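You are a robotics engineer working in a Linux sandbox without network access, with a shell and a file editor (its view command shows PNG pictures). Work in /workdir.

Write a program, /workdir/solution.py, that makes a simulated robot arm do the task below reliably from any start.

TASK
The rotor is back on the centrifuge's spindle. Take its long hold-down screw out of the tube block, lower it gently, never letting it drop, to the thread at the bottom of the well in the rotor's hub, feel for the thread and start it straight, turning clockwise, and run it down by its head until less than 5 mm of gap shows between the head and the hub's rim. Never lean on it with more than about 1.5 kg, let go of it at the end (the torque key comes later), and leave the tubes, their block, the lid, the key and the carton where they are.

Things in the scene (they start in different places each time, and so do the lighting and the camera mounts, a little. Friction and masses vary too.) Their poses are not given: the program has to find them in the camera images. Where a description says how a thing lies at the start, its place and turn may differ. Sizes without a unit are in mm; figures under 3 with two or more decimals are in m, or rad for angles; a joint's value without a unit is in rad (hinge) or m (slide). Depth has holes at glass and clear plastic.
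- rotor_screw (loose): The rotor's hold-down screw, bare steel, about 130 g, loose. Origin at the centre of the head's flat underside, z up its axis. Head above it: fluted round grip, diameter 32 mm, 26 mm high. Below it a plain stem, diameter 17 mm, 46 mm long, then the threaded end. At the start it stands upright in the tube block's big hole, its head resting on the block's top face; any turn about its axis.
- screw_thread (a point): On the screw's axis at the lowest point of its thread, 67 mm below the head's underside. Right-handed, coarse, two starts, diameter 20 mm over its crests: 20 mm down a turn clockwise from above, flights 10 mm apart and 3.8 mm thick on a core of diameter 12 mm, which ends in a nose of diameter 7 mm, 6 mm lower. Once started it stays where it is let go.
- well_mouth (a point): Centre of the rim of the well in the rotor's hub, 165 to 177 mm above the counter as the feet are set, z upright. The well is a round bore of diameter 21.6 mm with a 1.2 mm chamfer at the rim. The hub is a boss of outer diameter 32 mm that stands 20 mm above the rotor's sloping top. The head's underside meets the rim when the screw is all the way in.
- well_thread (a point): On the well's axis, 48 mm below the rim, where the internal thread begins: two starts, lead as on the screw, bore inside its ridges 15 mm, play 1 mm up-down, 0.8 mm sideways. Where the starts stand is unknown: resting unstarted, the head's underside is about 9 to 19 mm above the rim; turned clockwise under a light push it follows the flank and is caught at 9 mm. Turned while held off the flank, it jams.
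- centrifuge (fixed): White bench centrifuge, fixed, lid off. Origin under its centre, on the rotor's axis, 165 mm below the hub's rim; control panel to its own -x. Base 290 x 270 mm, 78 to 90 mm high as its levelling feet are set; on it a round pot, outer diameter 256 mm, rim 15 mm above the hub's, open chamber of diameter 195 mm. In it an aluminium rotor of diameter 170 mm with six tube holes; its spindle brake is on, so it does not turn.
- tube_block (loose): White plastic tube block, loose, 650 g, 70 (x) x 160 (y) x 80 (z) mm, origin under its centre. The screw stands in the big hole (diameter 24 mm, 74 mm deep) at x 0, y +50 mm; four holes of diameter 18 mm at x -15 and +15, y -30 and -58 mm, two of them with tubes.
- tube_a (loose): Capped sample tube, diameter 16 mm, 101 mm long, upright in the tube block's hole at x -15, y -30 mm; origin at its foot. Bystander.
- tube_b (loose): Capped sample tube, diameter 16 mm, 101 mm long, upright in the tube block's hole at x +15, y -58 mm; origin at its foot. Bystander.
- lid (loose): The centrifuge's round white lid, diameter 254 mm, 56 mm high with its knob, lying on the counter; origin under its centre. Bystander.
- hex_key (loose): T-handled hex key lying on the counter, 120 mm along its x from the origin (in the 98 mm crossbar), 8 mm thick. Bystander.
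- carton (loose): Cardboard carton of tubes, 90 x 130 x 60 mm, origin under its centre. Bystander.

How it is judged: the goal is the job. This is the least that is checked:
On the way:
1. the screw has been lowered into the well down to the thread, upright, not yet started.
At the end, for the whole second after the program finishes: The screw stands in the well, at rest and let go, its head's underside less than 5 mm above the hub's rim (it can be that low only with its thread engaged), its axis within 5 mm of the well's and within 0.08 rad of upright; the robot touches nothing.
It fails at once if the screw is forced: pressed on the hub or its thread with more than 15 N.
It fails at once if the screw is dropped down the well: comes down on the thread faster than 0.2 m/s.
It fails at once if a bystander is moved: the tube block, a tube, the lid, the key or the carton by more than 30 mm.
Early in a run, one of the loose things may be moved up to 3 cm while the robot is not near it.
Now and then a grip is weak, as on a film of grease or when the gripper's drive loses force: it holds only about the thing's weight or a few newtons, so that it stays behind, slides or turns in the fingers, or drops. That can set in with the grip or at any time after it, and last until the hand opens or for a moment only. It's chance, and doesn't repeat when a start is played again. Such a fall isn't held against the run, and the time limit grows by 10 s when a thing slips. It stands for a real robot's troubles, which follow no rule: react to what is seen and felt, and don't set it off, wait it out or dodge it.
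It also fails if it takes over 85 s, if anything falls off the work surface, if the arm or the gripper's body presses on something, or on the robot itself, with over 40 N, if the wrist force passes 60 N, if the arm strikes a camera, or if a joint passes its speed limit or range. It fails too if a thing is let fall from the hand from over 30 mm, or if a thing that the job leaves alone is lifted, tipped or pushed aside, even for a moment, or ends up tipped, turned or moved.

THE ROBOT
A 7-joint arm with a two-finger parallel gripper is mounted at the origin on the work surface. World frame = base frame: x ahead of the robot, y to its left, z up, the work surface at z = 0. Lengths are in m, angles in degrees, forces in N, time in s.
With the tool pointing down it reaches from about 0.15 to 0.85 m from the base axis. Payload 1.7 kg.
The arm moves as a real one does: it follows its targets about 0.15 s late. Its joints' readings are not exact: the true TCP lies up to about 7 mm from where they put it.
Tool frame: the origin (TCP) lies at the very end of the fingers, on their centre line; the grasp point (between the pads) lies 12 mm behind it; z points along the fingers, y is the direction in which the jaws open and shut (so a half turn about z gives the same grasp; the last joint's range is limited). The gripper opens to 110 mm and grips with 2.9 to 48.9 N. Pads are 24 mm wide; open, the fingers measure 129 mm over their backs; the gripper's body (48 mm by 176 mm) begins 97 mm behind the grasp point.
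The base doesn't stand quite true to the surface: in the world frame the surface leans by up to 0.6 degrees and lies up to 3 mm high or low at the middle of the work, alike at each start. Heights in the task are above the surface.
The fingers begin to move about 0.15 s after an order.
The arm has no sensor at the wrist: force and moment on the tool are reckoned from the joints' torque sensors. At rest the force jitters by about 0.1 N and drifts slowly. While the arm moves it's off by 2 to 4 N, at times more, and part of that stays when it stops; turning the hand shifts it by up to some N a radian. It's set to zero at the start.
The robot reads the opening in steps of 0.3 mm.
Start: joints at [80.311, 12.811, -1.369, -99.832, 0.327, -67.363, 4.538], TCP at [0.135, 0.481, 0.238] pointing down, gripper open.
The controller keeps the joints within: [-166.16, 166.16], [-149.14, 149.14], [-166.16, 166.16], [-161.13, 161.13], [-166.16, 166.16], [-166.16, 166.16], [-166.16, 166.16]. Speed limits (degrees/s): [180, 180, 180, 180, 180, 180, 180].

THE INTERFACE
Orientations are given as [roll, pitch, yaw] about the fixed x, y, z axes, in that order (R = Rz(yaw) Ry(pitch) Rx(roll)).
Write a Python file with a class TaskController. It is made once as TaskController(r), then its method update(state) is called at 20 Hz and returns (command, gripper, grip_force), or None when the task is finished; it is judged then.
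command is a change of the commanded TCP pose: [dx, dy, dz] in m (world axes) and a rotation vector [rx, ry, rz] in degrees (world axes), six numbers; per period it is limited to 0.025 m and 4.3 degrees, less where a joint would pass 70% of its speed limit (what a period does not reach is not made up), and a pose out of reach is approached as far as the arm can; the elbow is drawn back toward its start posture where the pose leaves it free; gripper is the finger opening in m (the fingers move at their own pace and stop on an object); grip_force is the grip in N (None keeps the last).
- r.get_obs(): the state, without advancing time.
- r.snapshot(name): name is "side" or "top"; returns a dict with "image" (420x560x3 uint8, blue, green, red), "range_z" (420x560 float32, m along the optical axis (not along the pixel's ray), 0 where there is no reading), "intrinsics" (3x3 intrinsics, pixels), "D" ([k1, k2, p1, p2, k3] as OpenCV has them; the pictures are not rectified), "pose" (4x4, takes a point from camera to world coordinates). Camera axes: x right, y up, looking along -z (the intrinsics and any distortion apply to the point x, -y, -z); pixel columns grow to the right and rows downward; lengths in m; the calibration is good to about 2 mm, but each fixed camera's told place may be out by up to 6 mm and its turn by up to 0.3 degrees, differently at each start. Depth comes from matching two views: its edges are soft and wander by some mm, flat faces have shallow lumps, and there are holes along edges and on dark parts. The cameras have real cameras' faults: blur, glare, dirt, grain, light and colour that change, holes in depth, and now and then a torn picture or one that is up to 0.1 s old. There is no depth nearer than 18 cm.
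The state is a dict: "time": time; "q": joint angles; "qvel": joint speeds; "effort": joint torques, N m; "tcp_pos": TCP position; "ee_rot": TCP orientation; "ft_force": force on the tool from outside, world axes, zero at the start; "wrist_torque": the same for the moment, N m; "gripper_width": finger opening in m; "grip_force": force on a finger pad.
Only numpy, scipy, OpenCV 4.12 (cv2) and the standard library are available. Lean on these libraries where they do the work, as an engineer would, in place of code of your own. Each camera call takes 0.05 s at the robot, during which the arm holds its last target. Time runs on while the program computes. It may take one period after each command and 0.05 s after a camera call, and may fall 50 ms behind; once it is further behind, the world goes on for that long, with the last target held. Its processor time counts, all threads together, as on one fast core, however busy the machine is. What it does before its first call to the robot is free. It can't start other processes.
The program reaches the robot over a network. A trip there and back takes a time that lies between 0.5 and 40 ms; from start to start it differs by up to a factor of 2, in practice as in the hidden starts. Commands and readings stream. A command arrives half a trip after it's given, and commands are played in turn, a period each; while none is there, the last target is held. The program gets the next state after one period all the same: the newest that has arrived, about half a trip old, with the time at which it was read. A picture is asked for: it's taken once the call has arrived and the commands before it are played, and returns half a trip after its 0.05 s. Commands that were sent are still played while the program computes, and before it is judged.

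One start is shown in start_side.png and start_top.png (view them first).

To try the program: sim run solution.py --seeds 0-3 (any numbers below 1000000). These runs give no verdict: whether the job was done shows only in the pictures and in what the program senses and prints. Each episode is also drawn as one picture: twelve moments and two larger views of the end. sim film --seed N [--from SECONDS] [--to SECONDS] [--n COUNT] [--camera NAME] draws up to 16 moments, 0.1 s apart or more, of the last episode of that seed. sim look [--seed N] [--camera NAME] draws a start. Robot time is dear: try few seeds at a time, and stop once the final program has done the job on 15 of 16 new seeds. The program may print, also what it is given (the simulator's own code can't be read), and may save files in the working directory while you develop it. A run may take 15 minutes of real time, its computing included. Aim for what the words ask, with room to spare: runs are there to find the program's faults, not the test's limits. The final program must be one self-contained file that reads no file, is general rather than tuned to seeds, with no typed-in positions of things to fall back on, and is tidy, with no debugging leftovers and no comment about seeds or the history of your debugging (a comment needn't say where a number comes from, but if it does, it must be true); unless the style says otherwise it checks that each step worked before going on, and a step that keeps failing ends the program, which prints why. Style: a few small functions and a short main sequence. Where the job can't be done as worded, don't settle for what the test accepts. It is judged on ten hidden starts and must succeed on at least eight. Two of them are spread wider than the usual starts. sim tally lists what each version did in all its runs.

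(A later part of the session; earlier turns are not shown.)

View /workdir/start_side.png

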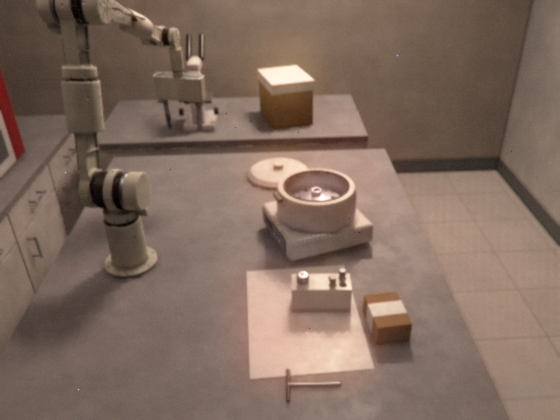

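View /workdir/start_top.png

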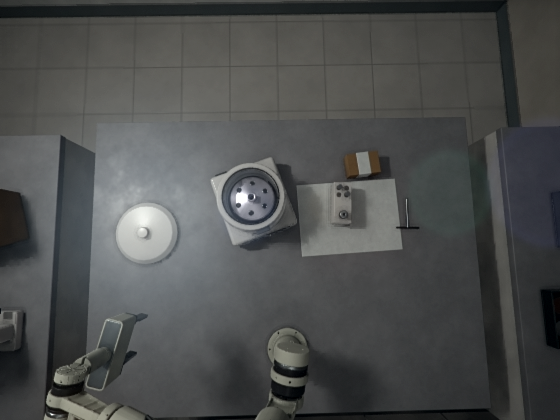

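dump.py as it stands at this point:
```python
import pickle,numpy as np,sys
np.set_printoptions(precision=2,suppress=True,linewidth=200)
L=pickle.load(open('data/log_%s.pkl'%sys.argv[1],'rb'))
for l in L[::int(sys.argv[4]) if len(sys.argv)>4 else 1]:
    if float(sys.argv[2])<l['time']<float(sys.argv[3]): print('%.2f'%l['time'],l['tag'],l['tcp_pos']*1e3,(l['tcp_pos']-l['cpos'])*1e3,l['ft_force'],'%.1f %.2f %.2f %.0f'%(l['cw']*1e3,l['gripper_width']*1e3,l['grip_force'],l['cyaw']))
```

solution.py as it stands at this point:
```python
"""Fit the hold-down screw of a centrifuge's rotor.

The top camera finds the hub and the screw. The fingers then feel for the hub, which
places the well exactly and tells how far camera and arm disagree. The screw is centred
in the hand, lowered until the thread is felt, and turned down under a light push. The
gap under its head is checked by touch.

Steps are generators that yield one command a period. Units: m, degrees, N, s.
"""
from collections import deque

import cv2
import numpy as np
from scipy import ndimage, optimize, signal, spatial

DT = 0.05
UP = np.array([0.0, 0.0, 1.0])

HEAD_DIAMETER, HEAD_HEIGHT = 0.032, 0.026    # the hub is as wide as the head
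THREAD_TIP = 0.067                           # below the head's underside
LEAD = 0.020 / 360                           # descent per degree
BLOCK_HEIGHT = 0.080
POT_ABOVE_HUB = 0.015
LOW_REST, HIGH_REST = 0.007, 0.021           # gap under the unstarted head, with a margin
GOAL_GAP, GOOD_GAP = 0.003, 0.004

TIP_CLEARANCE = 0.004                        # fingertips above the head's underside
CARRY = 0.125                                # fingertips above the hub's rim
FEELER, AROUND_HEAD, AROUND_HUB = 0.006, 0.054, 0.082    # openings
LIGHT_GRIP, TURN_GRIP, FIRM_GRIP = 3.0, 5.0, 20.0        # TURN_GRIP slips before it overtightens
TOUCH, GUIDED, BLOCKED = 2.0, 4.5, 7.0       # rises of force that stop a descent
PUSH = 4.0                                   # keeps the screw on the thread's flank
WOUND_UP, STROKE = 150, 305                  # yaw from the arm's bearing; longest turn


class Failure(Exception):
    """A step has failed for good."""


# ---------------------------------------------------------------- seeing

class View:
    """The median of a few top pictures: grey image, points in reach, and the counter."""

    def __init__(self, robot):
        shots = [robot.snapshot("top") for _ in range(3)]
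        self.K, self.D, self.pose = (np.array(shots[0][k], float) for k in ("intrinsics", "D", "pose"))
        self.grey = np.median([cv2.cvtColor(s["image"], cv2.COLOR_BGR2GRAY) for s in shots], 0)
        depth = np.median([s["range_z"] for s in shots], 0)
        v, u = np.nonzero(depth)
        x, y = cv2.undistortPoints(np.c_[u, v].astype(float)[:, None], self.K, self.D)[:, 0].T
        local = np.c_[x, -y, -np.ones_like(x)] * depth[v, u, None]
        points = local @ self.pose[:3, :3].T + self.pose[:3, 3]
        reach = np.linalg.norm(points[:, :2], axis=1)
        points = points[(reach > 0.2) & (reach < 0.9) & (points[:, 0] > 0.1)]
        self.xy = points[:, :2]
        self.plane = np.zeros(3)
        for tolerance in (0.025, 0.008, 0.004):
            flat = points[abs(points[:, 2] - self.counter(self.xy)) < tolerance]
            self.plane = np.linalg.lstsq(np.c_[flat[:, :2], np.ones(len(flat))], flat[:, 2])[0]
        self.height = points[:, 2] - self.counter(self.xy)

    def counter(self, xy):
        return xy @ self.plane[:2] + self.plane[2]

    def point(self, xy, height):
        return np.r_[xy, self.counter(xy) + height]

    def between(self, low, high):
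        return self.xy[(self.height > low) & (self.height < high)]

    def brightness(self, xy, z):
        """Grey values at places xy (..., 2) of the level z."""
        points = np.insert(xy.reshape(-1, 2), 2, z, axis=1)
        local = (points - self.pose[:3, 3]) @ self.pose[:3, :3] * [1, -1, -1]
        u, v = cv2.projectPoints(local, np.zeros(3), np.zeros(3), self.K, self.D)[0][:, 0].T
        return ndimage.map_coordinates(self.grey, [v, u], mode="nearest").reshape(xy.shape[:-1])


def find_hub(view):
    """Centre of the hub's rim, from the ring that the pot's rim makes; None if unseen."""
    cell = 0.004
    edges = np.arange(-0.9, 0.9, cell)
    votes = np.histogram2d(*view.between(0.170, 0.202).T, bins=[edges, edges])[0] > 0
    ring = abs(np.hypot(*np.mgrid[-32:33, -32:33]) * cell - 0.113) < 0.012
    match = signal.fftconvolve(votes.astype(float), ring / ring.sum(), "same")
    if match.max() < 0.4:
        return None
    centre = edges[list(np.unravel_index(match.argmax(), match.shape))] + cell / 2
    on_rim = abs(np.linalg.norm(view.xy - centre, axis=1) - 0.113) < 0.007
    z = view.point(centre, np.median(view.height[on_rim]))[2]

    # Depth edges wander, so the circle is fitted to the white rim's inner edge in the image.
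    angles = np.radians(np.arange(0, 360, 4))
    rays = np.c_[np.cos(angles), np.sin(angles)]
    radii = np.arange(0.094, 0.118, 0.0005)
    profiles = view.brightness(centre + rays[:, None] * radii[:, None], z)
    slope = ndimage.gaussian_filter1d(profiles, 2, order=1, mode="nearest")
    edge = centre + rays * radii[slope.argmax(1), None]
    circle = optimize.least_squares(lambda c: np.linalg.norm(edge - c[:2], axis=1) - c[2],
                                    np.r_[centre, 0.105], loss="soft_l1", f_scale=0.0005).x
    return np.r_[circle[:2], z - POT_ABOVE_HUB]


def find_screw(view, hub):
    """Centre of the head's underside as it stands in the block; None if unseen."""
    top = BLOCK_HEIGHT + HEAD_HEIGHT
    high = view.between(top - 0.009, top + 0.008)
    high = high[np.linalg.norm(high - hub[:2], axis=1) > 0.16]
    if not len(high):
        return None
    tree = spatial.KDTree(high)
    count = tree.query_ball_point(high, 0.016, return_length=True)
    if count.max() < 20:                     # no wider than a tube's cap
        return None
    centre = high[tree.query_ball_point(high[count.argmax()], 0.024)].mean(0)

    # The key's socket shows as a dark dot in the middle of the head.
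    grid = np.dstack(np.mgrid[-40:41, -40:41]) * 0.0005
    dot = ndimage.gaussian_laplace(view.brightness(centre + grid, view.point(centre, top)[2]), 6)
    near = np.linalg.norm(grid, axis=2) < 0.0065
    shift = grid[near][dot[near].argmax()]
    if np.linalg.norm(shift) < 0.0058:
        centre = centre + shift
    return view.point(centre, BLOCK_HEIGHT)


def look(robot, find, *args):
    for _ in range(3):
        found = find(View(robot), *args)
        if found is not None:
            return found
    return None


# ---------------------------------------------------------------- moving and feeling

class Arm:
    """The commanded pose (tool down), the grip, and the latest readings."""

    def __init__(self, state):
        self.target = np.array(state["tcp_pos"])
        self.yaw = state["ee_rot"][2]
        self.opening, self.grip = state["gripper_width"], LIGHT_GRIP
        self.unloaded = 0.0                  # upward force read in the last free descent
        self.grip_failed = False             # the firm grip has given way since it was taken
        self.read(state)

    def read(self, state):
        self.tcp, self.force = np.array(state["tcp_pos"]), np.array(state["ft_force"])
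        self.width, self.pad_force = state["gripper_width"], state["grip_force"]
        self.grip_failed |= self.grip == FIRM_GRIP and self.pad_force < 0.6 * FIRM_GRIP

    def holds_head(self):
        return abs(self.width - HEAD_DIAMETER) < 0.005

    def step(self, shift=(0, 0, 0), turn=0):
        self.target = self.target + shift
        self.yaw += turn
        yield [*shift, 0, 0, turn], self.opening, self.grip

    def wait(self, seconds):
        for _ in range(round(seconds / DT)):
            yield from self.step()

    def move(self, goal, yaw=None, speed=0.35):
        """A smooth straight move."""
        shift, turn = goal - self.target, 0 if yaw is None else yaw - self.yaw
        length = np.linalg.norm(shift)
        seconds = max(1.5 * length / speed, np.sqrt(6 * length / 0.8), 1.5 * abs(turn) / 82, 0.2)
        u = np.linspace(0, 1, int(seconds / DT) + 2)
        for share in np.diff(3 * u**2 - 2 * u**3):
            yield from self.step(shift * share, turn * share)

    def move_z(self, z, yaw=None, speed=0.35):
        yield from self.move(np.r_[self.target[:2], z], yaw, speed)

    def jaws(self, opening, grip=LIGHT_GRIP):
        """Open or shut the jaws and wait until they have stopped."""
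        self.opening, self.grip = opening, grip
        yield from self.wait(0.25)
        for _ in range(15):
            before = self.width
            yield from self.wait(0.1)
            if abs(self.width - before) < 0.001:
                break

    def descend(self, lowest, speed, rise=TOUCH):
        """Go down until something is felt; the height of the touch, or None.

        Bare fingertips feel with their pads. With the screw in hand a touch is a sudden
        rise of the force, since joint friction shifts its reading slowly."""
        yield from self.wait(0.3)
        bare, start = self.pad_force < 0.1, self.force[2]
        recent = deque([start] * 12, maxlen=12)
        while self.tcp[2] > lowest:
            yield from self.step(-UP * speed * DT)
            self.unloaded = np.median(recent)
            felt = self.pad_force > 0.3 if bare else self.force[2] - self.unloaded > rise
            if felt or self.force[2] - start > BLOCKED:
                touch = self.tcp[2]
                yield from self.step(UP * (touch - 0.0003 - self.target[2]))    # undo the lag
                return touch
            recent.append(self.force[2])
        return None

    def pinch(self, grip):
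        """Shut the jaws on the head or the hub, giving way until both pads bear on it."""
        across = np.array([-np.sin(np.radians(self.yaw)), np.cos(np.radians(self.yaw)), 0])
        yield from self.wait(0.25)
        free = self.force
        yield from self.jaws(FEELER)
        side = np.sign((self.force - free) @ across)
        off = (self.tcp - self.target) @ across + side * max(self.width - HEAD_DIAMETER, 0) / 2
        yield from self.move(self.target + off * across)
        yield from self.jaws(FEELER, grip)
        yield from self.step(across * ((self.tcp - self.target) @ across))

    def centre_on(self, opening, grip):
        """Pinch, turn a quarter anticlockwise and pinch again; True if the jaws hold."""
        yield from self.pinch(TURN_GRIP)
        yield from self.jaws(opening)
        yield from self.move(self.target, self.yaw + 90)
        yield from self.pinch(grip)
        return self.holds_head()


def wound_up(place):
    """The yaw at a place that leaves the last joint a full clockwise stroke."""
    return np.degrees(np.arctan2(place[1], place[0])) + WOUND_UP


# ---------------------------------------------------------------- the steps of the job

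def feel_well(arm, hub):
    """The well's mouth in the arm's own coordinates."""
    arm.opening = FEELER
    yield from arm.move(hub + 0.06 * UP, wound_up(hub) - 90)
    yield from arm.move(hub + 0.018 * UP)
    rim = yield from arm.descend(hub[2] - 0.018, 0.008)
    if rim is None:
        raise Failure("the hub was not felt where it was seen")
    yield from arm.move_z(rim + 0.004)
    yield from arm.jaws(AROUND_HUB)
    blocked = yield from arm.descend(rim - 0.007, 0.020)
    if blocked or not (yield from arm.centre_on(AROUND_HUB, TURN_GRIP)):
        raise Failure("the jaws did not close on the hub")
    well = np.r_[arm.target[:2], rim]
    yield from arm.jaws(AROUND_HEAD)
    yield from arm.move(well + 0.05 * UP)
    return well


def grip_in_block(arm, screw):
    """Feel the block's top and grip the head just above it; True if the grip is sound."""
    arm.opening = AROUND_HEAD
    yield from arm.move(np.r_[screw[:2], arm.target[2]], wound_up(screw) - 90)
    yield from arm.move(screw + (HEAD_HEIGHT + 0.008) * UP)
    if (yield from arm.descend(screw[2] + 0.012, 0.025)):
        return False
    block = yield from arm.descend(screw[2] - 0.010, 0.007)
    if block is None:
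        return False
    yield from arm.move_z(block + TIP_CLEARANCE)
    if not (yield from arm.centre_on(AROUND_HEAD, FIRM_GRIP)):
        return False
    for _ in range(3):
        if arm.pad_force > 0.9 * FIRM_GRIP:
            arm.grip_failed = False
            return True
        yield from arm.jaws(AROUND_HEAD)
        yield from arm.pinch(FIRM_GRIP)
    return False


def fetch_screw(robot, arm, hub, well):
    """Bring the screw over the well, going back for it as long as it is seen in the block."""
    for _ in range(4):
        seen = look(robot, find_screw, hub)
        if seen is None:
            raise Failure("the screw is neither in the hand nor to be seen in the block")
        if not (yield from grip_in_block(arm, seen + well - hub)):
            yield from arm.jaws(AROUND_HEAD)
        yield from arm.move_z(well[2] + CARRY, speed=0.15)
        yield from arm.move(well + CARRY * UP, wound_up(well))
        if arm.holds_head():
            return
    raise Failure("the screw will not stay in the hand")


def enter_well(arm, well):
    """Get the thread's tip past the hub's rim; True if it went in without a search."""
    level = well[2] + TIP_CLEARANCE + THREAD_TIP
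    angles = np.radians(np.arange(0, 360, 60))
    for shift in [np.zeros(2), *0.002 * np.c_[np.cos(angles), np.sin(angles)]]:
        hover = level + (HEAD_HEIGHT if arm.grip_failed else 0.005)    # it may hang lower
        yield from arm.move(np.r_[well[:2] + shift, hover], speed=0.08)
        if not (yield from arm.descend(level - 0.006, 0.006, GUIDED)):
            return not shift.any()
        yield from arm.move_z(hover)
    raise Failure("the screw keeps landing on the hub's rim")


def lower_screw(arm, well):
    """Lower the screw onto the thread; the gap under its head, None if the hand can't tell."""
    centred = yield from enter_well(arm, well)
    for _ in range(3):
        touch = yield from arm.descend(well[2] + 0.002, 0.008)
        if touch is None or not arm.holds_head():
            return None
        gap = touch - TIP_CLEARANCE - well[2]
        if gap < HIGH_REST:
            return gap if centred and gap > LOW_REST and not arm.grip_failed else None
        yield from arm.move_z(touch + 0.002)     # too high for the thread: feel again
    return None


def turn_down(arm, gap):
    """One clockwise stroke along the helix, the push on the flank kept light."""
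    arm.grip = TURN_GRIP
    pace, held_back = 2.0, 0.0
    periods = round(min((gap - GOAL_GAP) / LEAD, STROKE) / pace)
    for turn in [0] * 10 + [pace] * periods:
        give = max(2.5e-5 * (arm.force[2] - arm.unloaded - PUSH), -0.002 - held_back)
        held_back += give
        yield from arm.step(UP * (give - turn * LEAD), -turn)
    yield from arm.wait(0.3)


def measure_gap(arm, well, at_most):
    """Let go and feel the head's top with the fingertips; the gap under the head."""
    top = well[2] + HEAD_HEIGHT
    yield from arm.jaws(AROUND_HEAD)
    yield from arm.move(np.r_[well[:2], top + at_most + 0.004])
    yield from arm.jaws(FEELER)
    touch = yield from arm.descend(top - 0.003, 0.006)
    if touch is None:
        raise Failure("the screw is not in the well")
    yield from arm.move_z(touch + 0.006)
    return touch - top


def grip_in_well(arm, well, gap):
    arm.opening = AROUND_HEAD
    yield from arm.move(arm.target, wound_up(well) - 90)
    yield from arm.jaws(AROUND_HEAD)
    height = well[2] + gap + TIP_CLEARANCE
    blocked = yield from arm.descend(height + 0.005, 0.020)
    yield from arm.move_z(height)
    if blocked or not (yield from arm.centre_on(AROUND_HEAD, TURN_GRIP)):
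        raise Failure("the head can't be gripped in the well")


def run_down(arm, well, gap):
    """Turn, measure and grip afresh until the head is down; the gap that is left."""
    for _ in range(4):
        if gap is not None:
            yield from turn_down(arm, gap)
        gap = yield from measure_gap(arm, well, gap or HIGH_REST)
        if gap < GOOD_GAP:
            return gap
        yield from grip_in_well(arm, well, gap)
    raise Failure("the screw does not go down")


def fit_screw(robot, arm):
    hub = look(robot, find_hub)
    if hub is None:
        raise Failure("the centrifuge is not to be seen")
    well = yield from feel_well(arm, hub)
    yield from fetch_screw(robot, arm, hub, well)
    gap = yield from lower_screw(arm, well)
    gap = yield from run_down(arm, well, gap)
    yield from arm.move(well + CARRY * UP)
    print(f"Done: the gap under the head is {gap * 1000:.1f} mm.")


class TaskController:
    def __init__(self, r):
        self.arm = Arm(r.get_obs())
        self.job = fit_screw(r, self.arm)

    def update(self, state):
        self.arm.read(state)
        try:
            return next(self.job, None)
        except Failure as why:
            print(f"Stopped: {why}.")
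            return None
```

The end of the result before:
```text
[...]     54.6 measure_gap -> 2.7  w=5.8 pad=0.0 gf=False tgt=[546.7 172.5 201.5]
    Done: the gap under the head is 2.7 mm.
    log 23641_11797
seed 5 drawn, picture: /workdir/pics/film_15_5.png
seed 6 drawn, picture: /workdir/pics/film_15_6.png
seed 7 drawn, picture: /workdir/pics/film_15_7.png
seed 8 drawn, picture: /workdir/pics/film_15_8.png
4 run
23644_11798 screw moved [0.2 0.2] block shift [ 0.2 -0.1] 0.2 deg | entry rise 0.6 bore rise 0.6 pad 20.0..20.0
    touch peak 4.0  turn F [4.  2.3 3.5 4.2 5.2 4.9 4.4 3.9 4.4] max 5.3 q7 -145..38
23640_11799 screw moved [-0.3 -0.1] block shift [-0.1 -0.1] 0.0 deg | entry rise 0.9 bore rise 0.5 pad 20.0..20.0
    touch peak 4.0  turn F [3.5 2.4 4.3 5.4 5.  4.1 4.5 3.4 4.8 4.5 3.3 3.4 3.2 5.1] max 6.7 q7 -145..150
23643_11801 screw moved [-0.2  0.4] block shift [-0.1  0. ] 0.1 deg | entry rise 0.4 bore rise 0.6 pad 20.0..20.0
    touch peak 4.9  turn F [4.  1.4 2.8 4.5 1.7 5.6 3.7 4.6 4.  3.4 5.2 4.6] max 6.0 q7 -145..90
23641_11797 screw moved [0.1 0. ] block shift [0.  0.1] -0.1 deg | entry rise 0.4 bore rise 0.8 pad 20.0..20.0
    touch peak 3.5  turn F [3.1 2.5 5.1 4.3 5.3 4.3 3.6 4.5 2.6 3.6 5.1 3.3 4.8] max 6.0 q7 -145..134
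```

```bash
cd /workdir; cat > moved.py <<'E'
import pickle,numpy as np,sys,cv2,glob,os
import solution as S
class R:
    def __init__(s,l): s.l=iter(l)
    def snapshot(s,n): return next(s.l)
rows=[]
for n in sys.argv[1:]:
    L=pickle.load(open('data/log_%s.pkl'%n,'rb')); sh=[x for t,k,x in pickle.load(open('data/shots_%s.pkl'%n,'rb')) if k=='top']
    G=[np.median([cv2.cvtColor(x['image'],cv2.COLOR_BGR2GRAY) for x in q],0)[120:300,90:460] for q in (sh[:3],sh[3:6],sh[-3:])]
    G=[g/g.mean()*110 for g in G]
    rows.append(np.hstack([np.dstack([G[0],G[1],G[1]]),np.dstack([G[1],G[2],G[2]])]).clip(0,255).astype(np.uint8))
    pk={}
    for l in L:
        if l['cw']<0.06 and l['names'] and l['names'][0] in('feel_well','measure_gap','grip_in_block') and (l['gripper_width']<0.01 or l['gripper_width']>0.05): pk[l['names'][0]]=max(pk.get(l['names'][0],0),round(2*l['grip_force'],1))
    print(n,pk)
if len(rows)%2: rows.append(rows[0]*0)
cv2.imwrite('pics/moved.png',np.vstack([np.hstack(rows[i:i+2]) for i in range(0,len(rows),2)]))
E
python3 moved.py 23104_5406 23254_6601 23250_6607 23252_6604 23277_6606 $(grep -o 'log [0-9_]*' out.txt | cut -c5-)
```

View /workdir/pics/moved.png

```text
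23104_5406 {'feel_well': 8.8, 'measure_gap': 2.7}
23254_6601 {'feel_well': 8.6, 'measure_gap': 4.4}
23250_6607 {'feel_well': 9.8, 'measure_gap': 3.1}
23252_6604 {'feel_well': 11.3, 'measure_gap': 3.3}
23277_6606 {'feel_well': 9.2, 'measure_gap': 3.1}
23644_11798 {'feel_well': 9.5, 'measure_gap': 3.2}
23640_11799 {'feel_well': 10.4, 'measure_gap': 4.1}
23643_11801 {'feel_well': 9.5, 'measure_gap': 4.6}
23641_11797 {'feel_well': 8.7, 'measure_gap': 4.2}
```

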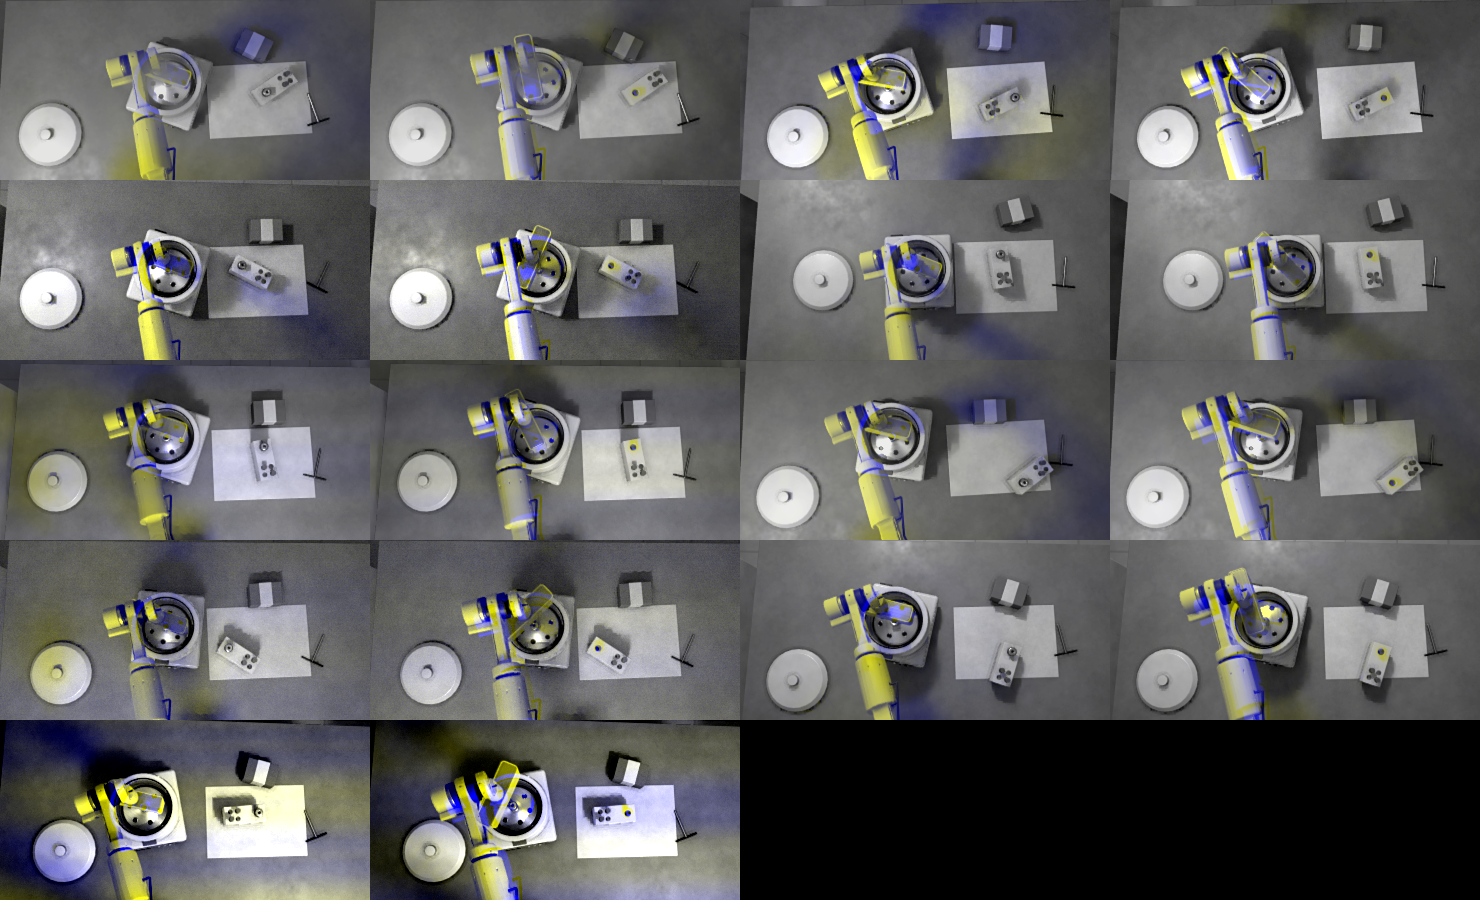

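```bash
cd /workdir; cat > injA.py <<'E'
_ew=enter_well
def enter_well(arm, well):
    return (yield from _ew(arm, well+np.array([0.001,0.003,0])))
E
cat > injB.py <<'E'
_td=turn_down; _cnt=[0]
def turn_down(arm, gap):
    _cnt[0]+=1
    return (yield from _td(arm, gap if _cnt[0]>1 else 0.003+(gap-0.006)))
E
cat solution.py hook.py injA.py > devA.py; cat solution.py hook.py injB.py > devB.py; (sim run devA.py --seeds 9; sim run devB.py --seeds 10) | tee out2.txt; python3 plot.py $(grep -o 'log [0-9_]*' out2.txt | cut -c5- | head -1) 31 100
```

View /workdir/pics/plot.png

```text
seed 9: ran (70.49 s, 0.05 s of it while the program computed)
  peaks (forces smoothed over 0.04 s; joint_speed as a share of its limit): {'wrist_N': 11.35, 'joint_speed': 0.42}
  printed:
    0.0 look find_hub [597.6  95.  172.5]
    15.6 feel_well -> [589.5  88.3 169.1]  w=53.9 pad=0.0 gf=False tgt=[589.5  88.3 219.1]
    15.6 look find_screw [ 517.  -310.5   78.1]
    27.7 grip_in_block -> True  w=31.5 pad=20.0 gf=False tgt=[ 508.9 -317.4   77.4]
    38.2 enter_well -> True  w=31.5 pad=20.0 gf=True tgt=[590.5  91.3 232.5]
    43.9 lower_screw -> None  w=31.5 pad=20.1 gf=True tgt=[590.5  91.3 190.6]
    48.7 measure_gap -> 12.4  w=5.8 pad=0.0 gf=True tgt=[589.5  88.3 213.6]
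    57.7 grip_in_well -> None  w=31.8 pad=5.0 gf=True tgt=[589.7  88.3 185.6]
    62.7 turn_down -> None  w=31.8 pad=5.0 gf=True tgt=[589.7  88.3 174.1]
    67.7 measure_gap -> 3.1  w=5.8 pad=0.0 gf=True tgt=[589.5  88.3 204.2]
    Done: the gap under the head is 3.1 mm.
    log 23813_17059
seed 9 drawn, picture: /workdir/pics/film_16_9.png
1 run
seed 10: ran (70.53 s, 0.05 s of it while the program computed)
  peaks (forces smoothed over 0.04 s; joint_speed as a share of its limit): {'wrist_N': 11.96, 'joint_speed': 0.43}
  printed:
    0.0 look find_hub [598.2  82.4 173.1]
    15.6 feel_well -> [596.3  78.8 171.6]  w=53.9 pad=0.0 gf=False tgt=[596.3  78.8 221.6]
    15.6 look find_screw [ 443.1 -203.8   75.7]
    27.0 grip_in_block -> True  w=31.5 pad=20.0 gf=False tgt=[ 441.3 -207.4   79.2]
    34.2 enter_well -> True  w=31.5 pad=20.0 gf=False tgt=[596.3  78.8 235. ]
    39.8 lower_screw -> 19.5  w=31.5 pad=20.0 gf=False tgt=[596.3  78.8 194.8]
    46.6 turn_down -> None  w=31.8 pad=5.0 gf=False tgt=[596.3  78.8 181.2]
    52.4 measure_gap -> 5.6  w=5.8 pad=0.0 gf=False tgt=[596.3  78.8 209.2]
    62.3 grip_in_well -> None  w=31.8 pad=5.0 gf=False tgt=[596.2  78.7 181.2]
    64.3 turn_down -> None  w=31.8 pad=5.0 gf=False tgt=[596.2  78.7 176.6]
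    67.9 measure_gap -> 3.5  w=5.8 pad=0.0 gf=False tgt=[596.3  78.8 207.1]
    Done: the gap under the head is 3.5 mm.
    log 23938_18272
seed 10 drawn, picture: /workdir/pics/film_17_10.png
1 run
```

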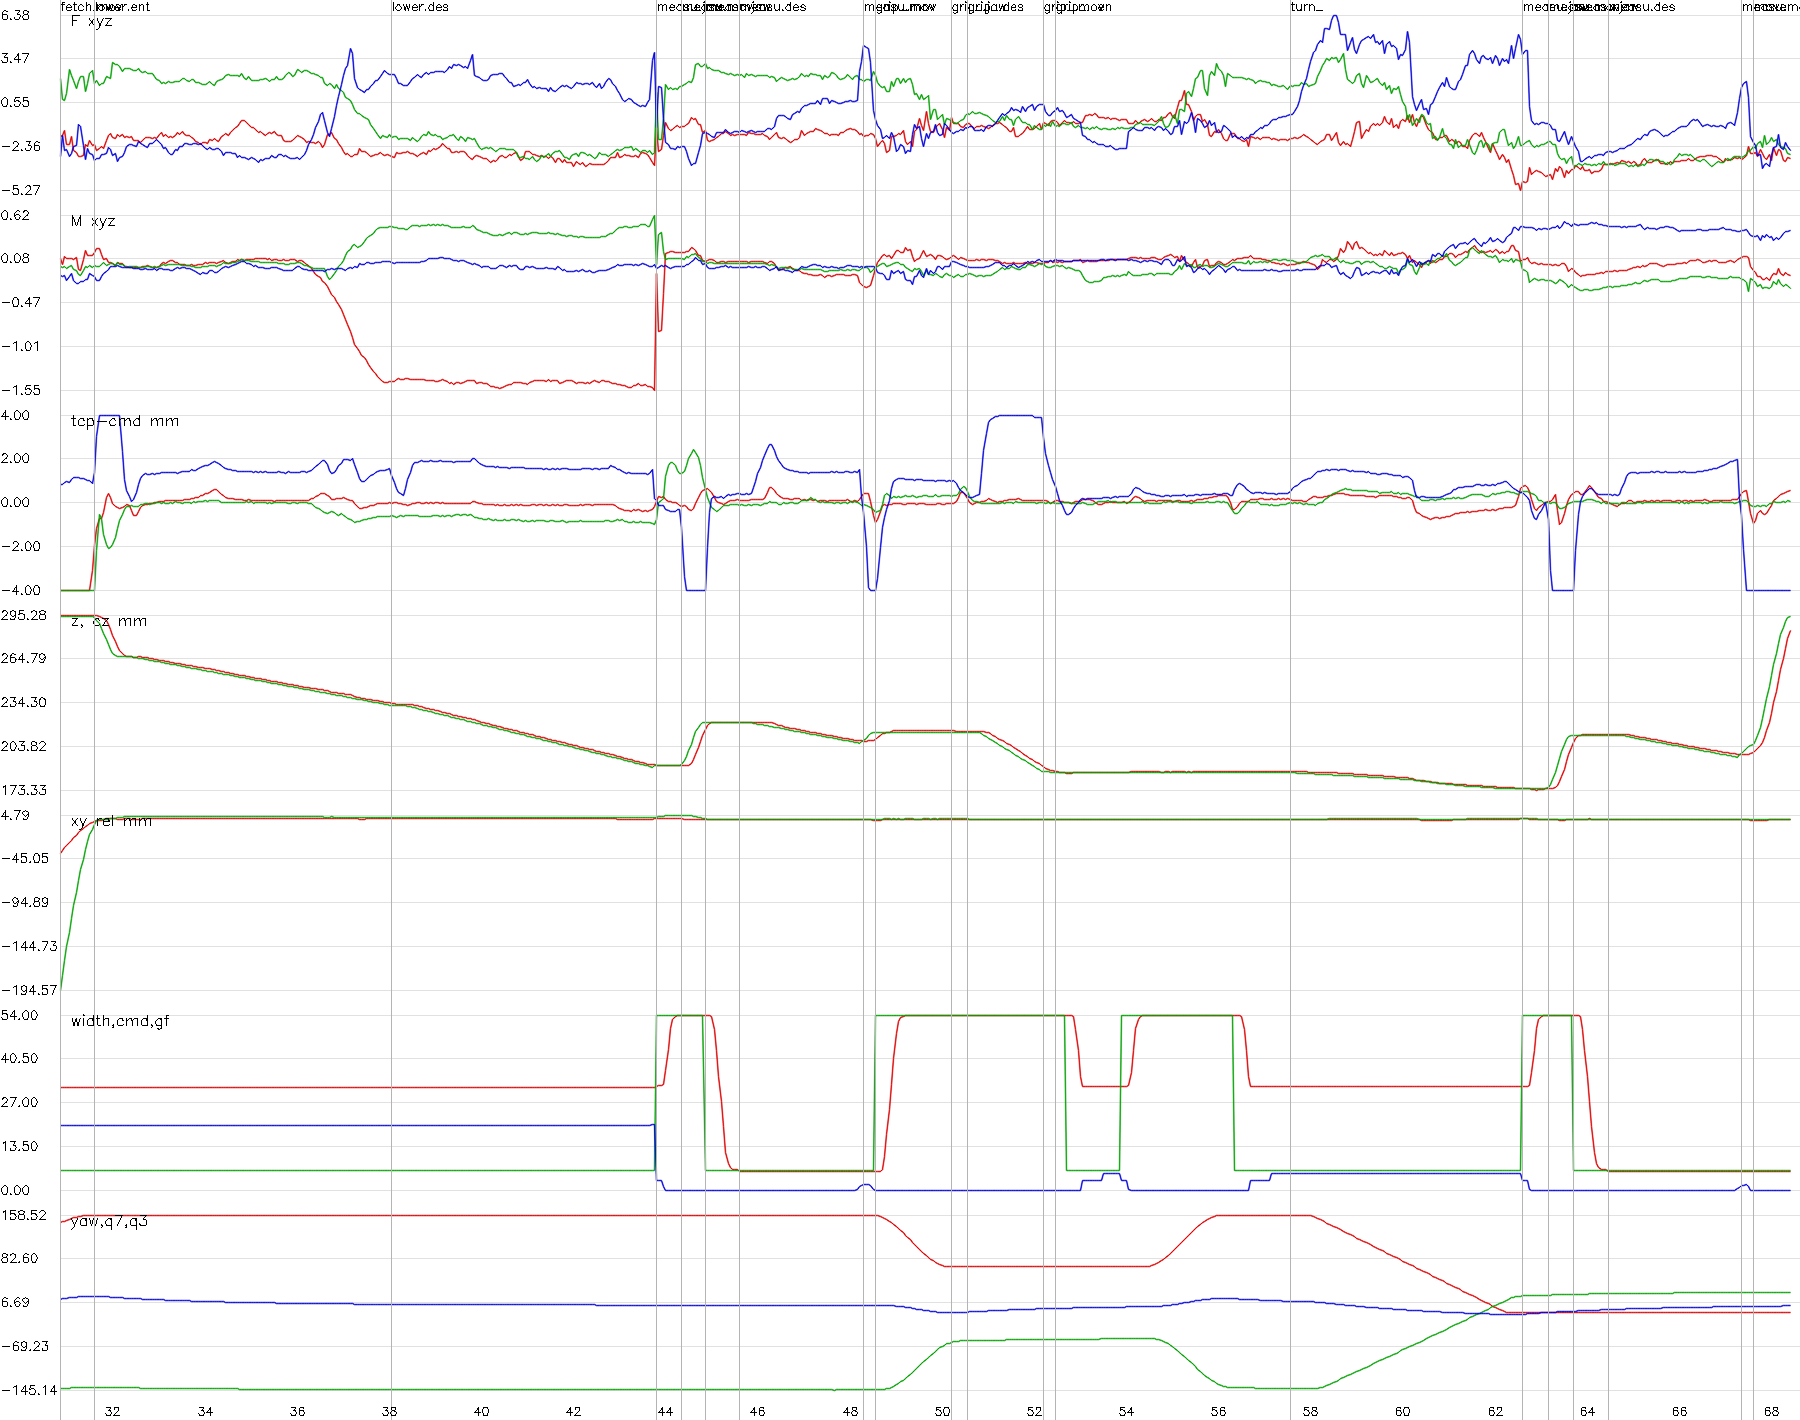

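```bash
cd /workdir; python3 - <<'E'
import pickle,numpy as np
L=pickle.load(open('data/log_23813_17059.pkl','rb'))
for l in L:
    if 27<l['time']<33 and l['grip_force']<19: print(round(l['time'],2),l['names'],l['tcp_pos'].round(3),l['grip_force'],l['gripper_width'])
E
python3 dump.py 23813_17059 57.6 63 3; sim film --seed 9 --from 27 --to 33 --n 12
```

```text
27.02 ['fetch_screw', 'grip_in_block', 'centre_on', 'pinch', 'jaws'] [ 0.509 -0.317  0.078] 3.001575507223606 0.031849999999999996
27.07 ['fetch_screw', 'grip_in_block', 'centre_on', 'pinch', 'jaws'] [ 0.509 -0.317  0.078] 3.0016033351421356 0.031849999999999996
27.12 ['fetch_screw', 'grip_in_block', 'centre_on', 'pinch', 'move'] [ 0.509 -0.317  0.078] 3.001806065440178 0.031849999999999996
27.18 ['fetch_screw', 'grip_in_block', 'centre_on', 'pinch', 'move'] [ 0.509 -0.317  0.078] 3.002224490046501 0.031849999999999996
27.23 ['fetch_screw', 'grip_in_block', 'centre_on', 'pinch', 'move'] [ 0.509 -0.317  0.078] 3.002721592783928 0.031849999999999996
27.27 ['fetch_screw', 'grip_in_block', 'centre_on', 'pinch', 'move'] [ 0.509 -0.317  0.078] 3.0031733214855194 0.031849999999999996
27.32 ['fetch_screw', 'grip_in_block', 'centre_on', 'pinch', 'move'] [ 0.509 -0.317  0.078] 3.003399185836315 0.031849999999999996
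28.62 ['fetch_screw', 'move_z', 'move'] [ 0.509 -0.318  0.133] 11.018742620944977 0.031849999999999996
57.67 grip_.cen [589.89  88.29 185.96] [ 0.17 -0.04  0.4 ] [-1.95  1.44 -0.34] 6.0 31.85 5.00 159
57.83 turn_ [589.84  88.31 185.97] [ 0.11 -0.02  0.74] [-1.81  1.7  -0.02] 6.0 31.85 5.00 159
57.98 turn_ [589.8   88.29 185.91] [ 0.07 -0.04  0.96] [-1.68  1.86  1.28] 6.0 31.85 5.00 159
58.12 turn_ [589.85  88.22 185.84] [ 0.12 -0.11  1.08] [-1.78  1.64  2.76] 6.0 31.85 5.00 159
58.27 turn_ [589.99  88.18 185.77] [ 0.26 -0.15  1.3 ] [-2.17  1.82  4.  ] 6.0 31.85 5.01 155
58.42 turn_ [589.96  88.34 185.63] [0.24 0.02 1.48] [-1.97  3.    4.54] 6.0 31.85 5.00 149
58.58 turn_ [590.03  88.6  185.35] [0.31 0.27 1.46] [-1.57  3.37  5.43] 6.0 31.85 5.00 143
58.73 turn_ [590.12  88.77 185.22] [0.39 0.45 1.53] [-1.45  3.52  6.38] 6.0 31.85 5.00 137
58.88 turn_ [590.13  88.93 185.01] [0.4  0.6  1.53] [-2.07  3.8   5.11] 6.0 31.85 5.00 131
59.02 turn_ [590.04  88.91 184.63] [0.32 0.58 1.44] [-2.36  1.97  4.56] 6.0 31.85 5.00 125
59.17 turn_ [590.04  88.88 184.3 ] [0.31 0.56 1.42] [-0.79  2.35  3.8 ] 6.0 31.85 5.00 119
59.33 turn_ [590.04  88.88 183.98] [0.31 0.55 1.42] [-1.61  1.55  4.78] 6.0 31.85 5.00 113
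59.48 turn_ [589.98  88.84 183.63] [0.25 0.52 1.35] [-1.06  1.91  4.83] 6.0 31.85 5.00 107
59.62 turn_ [589.99  88.81 183.28] [0.26 0.49 1.29] [-0.87  2.17  4.63] 6.0 31.85 5.00 101
59.77 turn_ [590.07  88.78 183.01] [0.34 0.45 1.32] [-0.35  1.88  3.82] 6.0 31.85 5.00 95
59.92 turn_ [590.05  88.81 182.66] [0.32 0.49 1.3 ] [-0.5   1.18  4.27] 6.0 31.85 5.00 89
60.08 turn_ [589.96  88.77 182.26] [0.23 0.44 1.23] [-1.15  1.6   3.41] 6.0 31.85 5.00 83
60.23 turn_ [589.89  88.72 181.85] [0.17 0.39 1.18] [-0.7   0.3   4.08] 6.0 31.85 5.00 77
60.38 turn_ [589.84  88.66 181.37] [0.11 0.34 1.  ] [-0.26 -1.    0.97] 6.0 31.85 5.00 71
60.52 turn_ [589.2   88.49 180.  ] [-0.52  0.17  0.25] [-0.49 -0.78  0.47] 6.0 31.85 5.00 65
60.67 turn_ [589.04  88.42 179.36] [-0.69  0.09  0.22] [-0.98 -0.79  0.14] 6.0 31.85 5.00 59
60.83 turn_ [588.98  88.45 178.73] [-0.75  0.12  0.22] [-1.48 -1.82  0.48] 6.0 31.85 5.00 53
60.98 turn_ [589.02  88.45 178.15] [-0.71  0.13  0.23] [-1.75 -1.79  1.55] 6.0 31.85 5.00 47
61.12 turn_ [589.08  88.51 177.78] [-0.65  0.19  0.38] [-1.67 -1.86  2.22] 6.0 31.85 5.00 41
61.27 turn_ [589.19  88.53 177.47] [-0.54  0.21  0.57] [-2.   -2.53  1.39] 6.0 31.85 5.00 35
61.42 turn_ [589.29  88.5  177.05] [-0.44  0.17  0.68] [-2.1  -2.34  2.08] 6.0 31.85 5.00 29
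61.58 turn_ [589.31  88.59 176.73] [-0.42  0.26  0.72] [-2.49 -1.94  3.02] 6.0 31.85 5.00 23
61.73 turn_ [589.3   88.7  176.45] [-0.43  0.37  0.77] [-1.54 -2.92  3.8 ] 6.0 31.85 5.00 17
61.88 turn_ [589.37  88.68 176.14] [-0.36  0.36  0.8 ] [-1.44 -1.98  3.61] 6.0 31.85 5.00 11
62.02 turn_ [589.37  88.59 175.78] [-0.35  0.27  0.78] [-2.48 -2.25  3.39] 6.0 31.85 5.00 5
62.17 turn_ [589.36  88.68 175.46] [-0.36  0.35  0.79] [-2.66 -2.14  3.72] 6.0 31.85 5.00 -1
62.33 turn_ [589.47  88.77 175.27] [-0.25  0.45  0.93] [-2.9  -1.25  3.49] 6.0 31.85 5.00 -7
62.48 turn_ [589.49  88.82 174.97] [-0.23  0.5   0.85] [-3.22 -2.32  3.17] 6.0 31.85 5.00 -11
62.62 turn_ [589.61  88.76 174.69] [-0.12  0.43  0.57] [-4.92 -2.28  4.16] 6.0 31.85 5.00 -11
62.77 measu.jaw [590.44  88.83 174.58] [0.71 0.5  0.46] [-4.73 -2.3   3.77] 54.0 31.85 2.94 -11
62.92 measu.jaw [590.24  88.76 174.23] [0.52 0.43 0.11] [-3.76 -2.    0.25] 54.0 32.17 0.01 -11
picture: /workdir/pics/part_0_9.png
```

```bash
cd /workdir; python3 - <<'E'
s=open('solution.py').read()
s=s.replace("self.grip_failed |= self.grip == FIRM_GRIP and self.pad_force < 0.6 * FIRM_GRIP","self.grip_failed |= self.grip == FIRM_GRIP and not self.grips_firmly()")
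s=s.replace('''    def holds_head(self):''','''    def grips_firmly(self):
        return self.pad_force > 0.9 * FIRM_GRIP

    def holds_head(self):''')
s=s.replace("        if arm.pad_force > 0.9 * FIRM_GRIP:","        if arm.grips_firmly():")
s=s.replace("GOAL_GAP, GOOD_GAP = 0.003, 0.004","GOAL_GAP, GOOD_GAP = 0.0027, 0.004")
s=s.replace("WOUND_UP, STROKE = 150, 305","WOUND_UP, STROKE = 153, 305")
s=s.replace("arm.descend(top - 0.003, 0.006)","arm.descend(top - 0.003, 0.008)")
open('solution.py','w').write(s)
E
cat > marg.py <<'E'
import pickle,numpy as np,glob,inspect,solution as S
np.set_printoptions(precision=1,suppress=True)
src=inspect.getsource(S.find_screw).replace("    if np.linalg.norm(shift)","    o=np.linalg.norm(high-centre,axis=1)>0.03; print('  count',count.max(),'next',count[o].max() if o.any() else 0,'dot shift',shift*1e3,'dot %.2f'%dot[near].max(),end='')\n    if np.linalg.norm(shift)")
src2=inspect.getsource(S.find_hub).replace("    return np.r_[circle","    print('ring %.2f'%match.max(),'shift',(circle[:2]-centre)*1e3,'r %.1f'%(circle[2]*1e3),'inl %.2f'%np.mean(abs(np.linalg.norm(edge-circle[:2],axis=1)-circle[2])<0.001),end='')\n    return np.r_[circle")
exec(src,S.__dict__); exec(src2,S.__dict__)
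class R:
    def __init__(s,l): s.l=iter(l)
    def snapshot(s,n): return next(s.l)
for f in sorted(glob.glob('data/shots*')):
    sh=[x for t,k,x in pickle.load(open(f,'rb')) if k=='top']
    if len(sh)<9: continue
    h=S.find_hub(S.View(R(sh[:3]))); S.find_screw(S.View(R(sh[3:6])),h); print('  empty block:',S.find_screw(S.View(R(sh[-3:])),h))
E
python3 marg.py
cat > injC.py <<'E'
_gb=grip_in_block
def grip_in_block(arm, screw):
    return (yield from _gb(arm, screw+np.array([0.0,0.006,0])))
Arm.pinch=_wrap(Arm.pinch)
E
cat solution.py hook.py injC.py > devC.py; sim run devC.py --seeds 11 | tee out2.txt;  python3 stats.py $(grep -o 'log [0-9_]*' out2.txt | cut -c5-)
```

```text
ring 0.79 shift [2.8 2.1] r 104.7 inl 0.99  count 47 next 14 dot shift [-0.5 -2.5] dot 2.09  empty block: None
ring 0.86 shift [1.8 0.7] r 104.2 inl 0.96  count 33 next 14 dot shift [-1.  0.] dot 0.89  empty block: None
ring 0.86 shift [2.8 1.8] r 104.9 inl 0.99  count 40 next 16 dot shift [ 2.  -2.5] dot 1.39  empty block: None
ring 0.77 shift [4.  3.7] r 104.7 inl 1.00  count 36 next 12 dot shift [0.  0.5] dot 1.21  empty block: None
ring 0.80 shift [2.8 1.1] r 104.1 inl 1.00  count 36 next 11 dot shift [-0.5 -2. ] dot 1.31  empty block: None
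ring 0.85 shift [3.7 0.4] r 104.7 inl 0.99  count 36 next 15 dot shift [-0.5 -0.5] dot 1.75  empty block: None
ring 0.82 shift [2.1 4.7] r 104.9 inl 0.98  count 38 next 16 dot shift [-1.5  0. ] dot 1.02  empty block: None
ring 0.81 shift [2.5 2.5] r 104.3 inl 1.00  count 47 next 14 dot shift [0. 2.] dot 1.35  empty block: None
ring 0.83 shift [2.8 1.2] r 104.2 inl 0.99  count 42 next 14 dot shift [0.5 1. ] dot 1.97  empty block: None
ring 0.83 shift [3.6 1. ] r 104.3 inl 0.98  count 49 next 16 dot shift [0.  0.5] dot 2.26  empty block: None
ring 0.86 shift [4.2 0.4] r 104.4 inl 0.99  count 41 next 13 dot shift [ 1. -3.] dot 1.79  empty block: None
seed 11: ran (58.64 s)
  peaks (forces smoothed over 0.04 s; joint_speed as a share of its limit): {'wrist_N': 11.31, 'joint_speed': 0.43}
  printed:
    0.0 look find_hub [524.  117.8 175.2]
    10.3 pinch -> None  w=30.2 pad=5.0 gf=False tgt=[530.8 116.  158.9]
    14.4 pinch -> None  w=30.2 pad=5.0 gf=False tgt=[530.3 114.  158.9]
    15.7 feel_well -> [530.3 114.  169.9]  w=53.9 pad=0.0 gf=False tgt=[530.3 114.  219.9]
    15.7 look find_screw [ 520.4 -220.8   81.5]
    24.1 pinch -> None  w=31.8 pad=5.0 gf=False tgt=[ 526.8 -218.6   78.4]
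    27.7 pinch -> None  w=31.8 pad=4.3 gf=True tgt=[ 525.9 -219.4   78.4]
    29.7 pinch -> None  w=31.5 pad=20.0 gf=True tgt=[ 525.8 -219.5   78.4]
    29.7 grip_in_block -> True  w=31.5 pad=20.0 gf=False tgt=[ 525.8 -219.5   78.4]
    36.9 enter_well -> True  w=31.5 pad=19.9 gf=False tgt=[530.3 114.  233.3]
    42.5 lower_screw -> 19.0  w=31.5 pad=20.0 gf=False tgt=[530.3 114.  192.6]
    50.7 turn_down -> None  w=31.8 pad=5.0 gf=False tgt=[530.3 114.  176.4]
    55.9 measure_gap -> 2.9  w=5.8 pad=0.0 gf=False tgt=[530.3 114.  204.8]
    Done: the gap under the head is 2.9 mm.
    log 24137_20161
seed 11 drawn, picture: /workdir/pics/film_18_11.png
1 run
24137_20161 screw moved [0.2 0.1] block shift [-0.3  0.7] 0.2 deg | entry rise 0.3 bore rise 0.5 pad 19.9..20.0
    touch peak 3.6  turn F [3.2 1.6 3.8 4.9 3.5 3.9 4.6 5.3 5.  3.4 4.4 4.3 3.9 3.8] max 5.8 q7 -148..145
```

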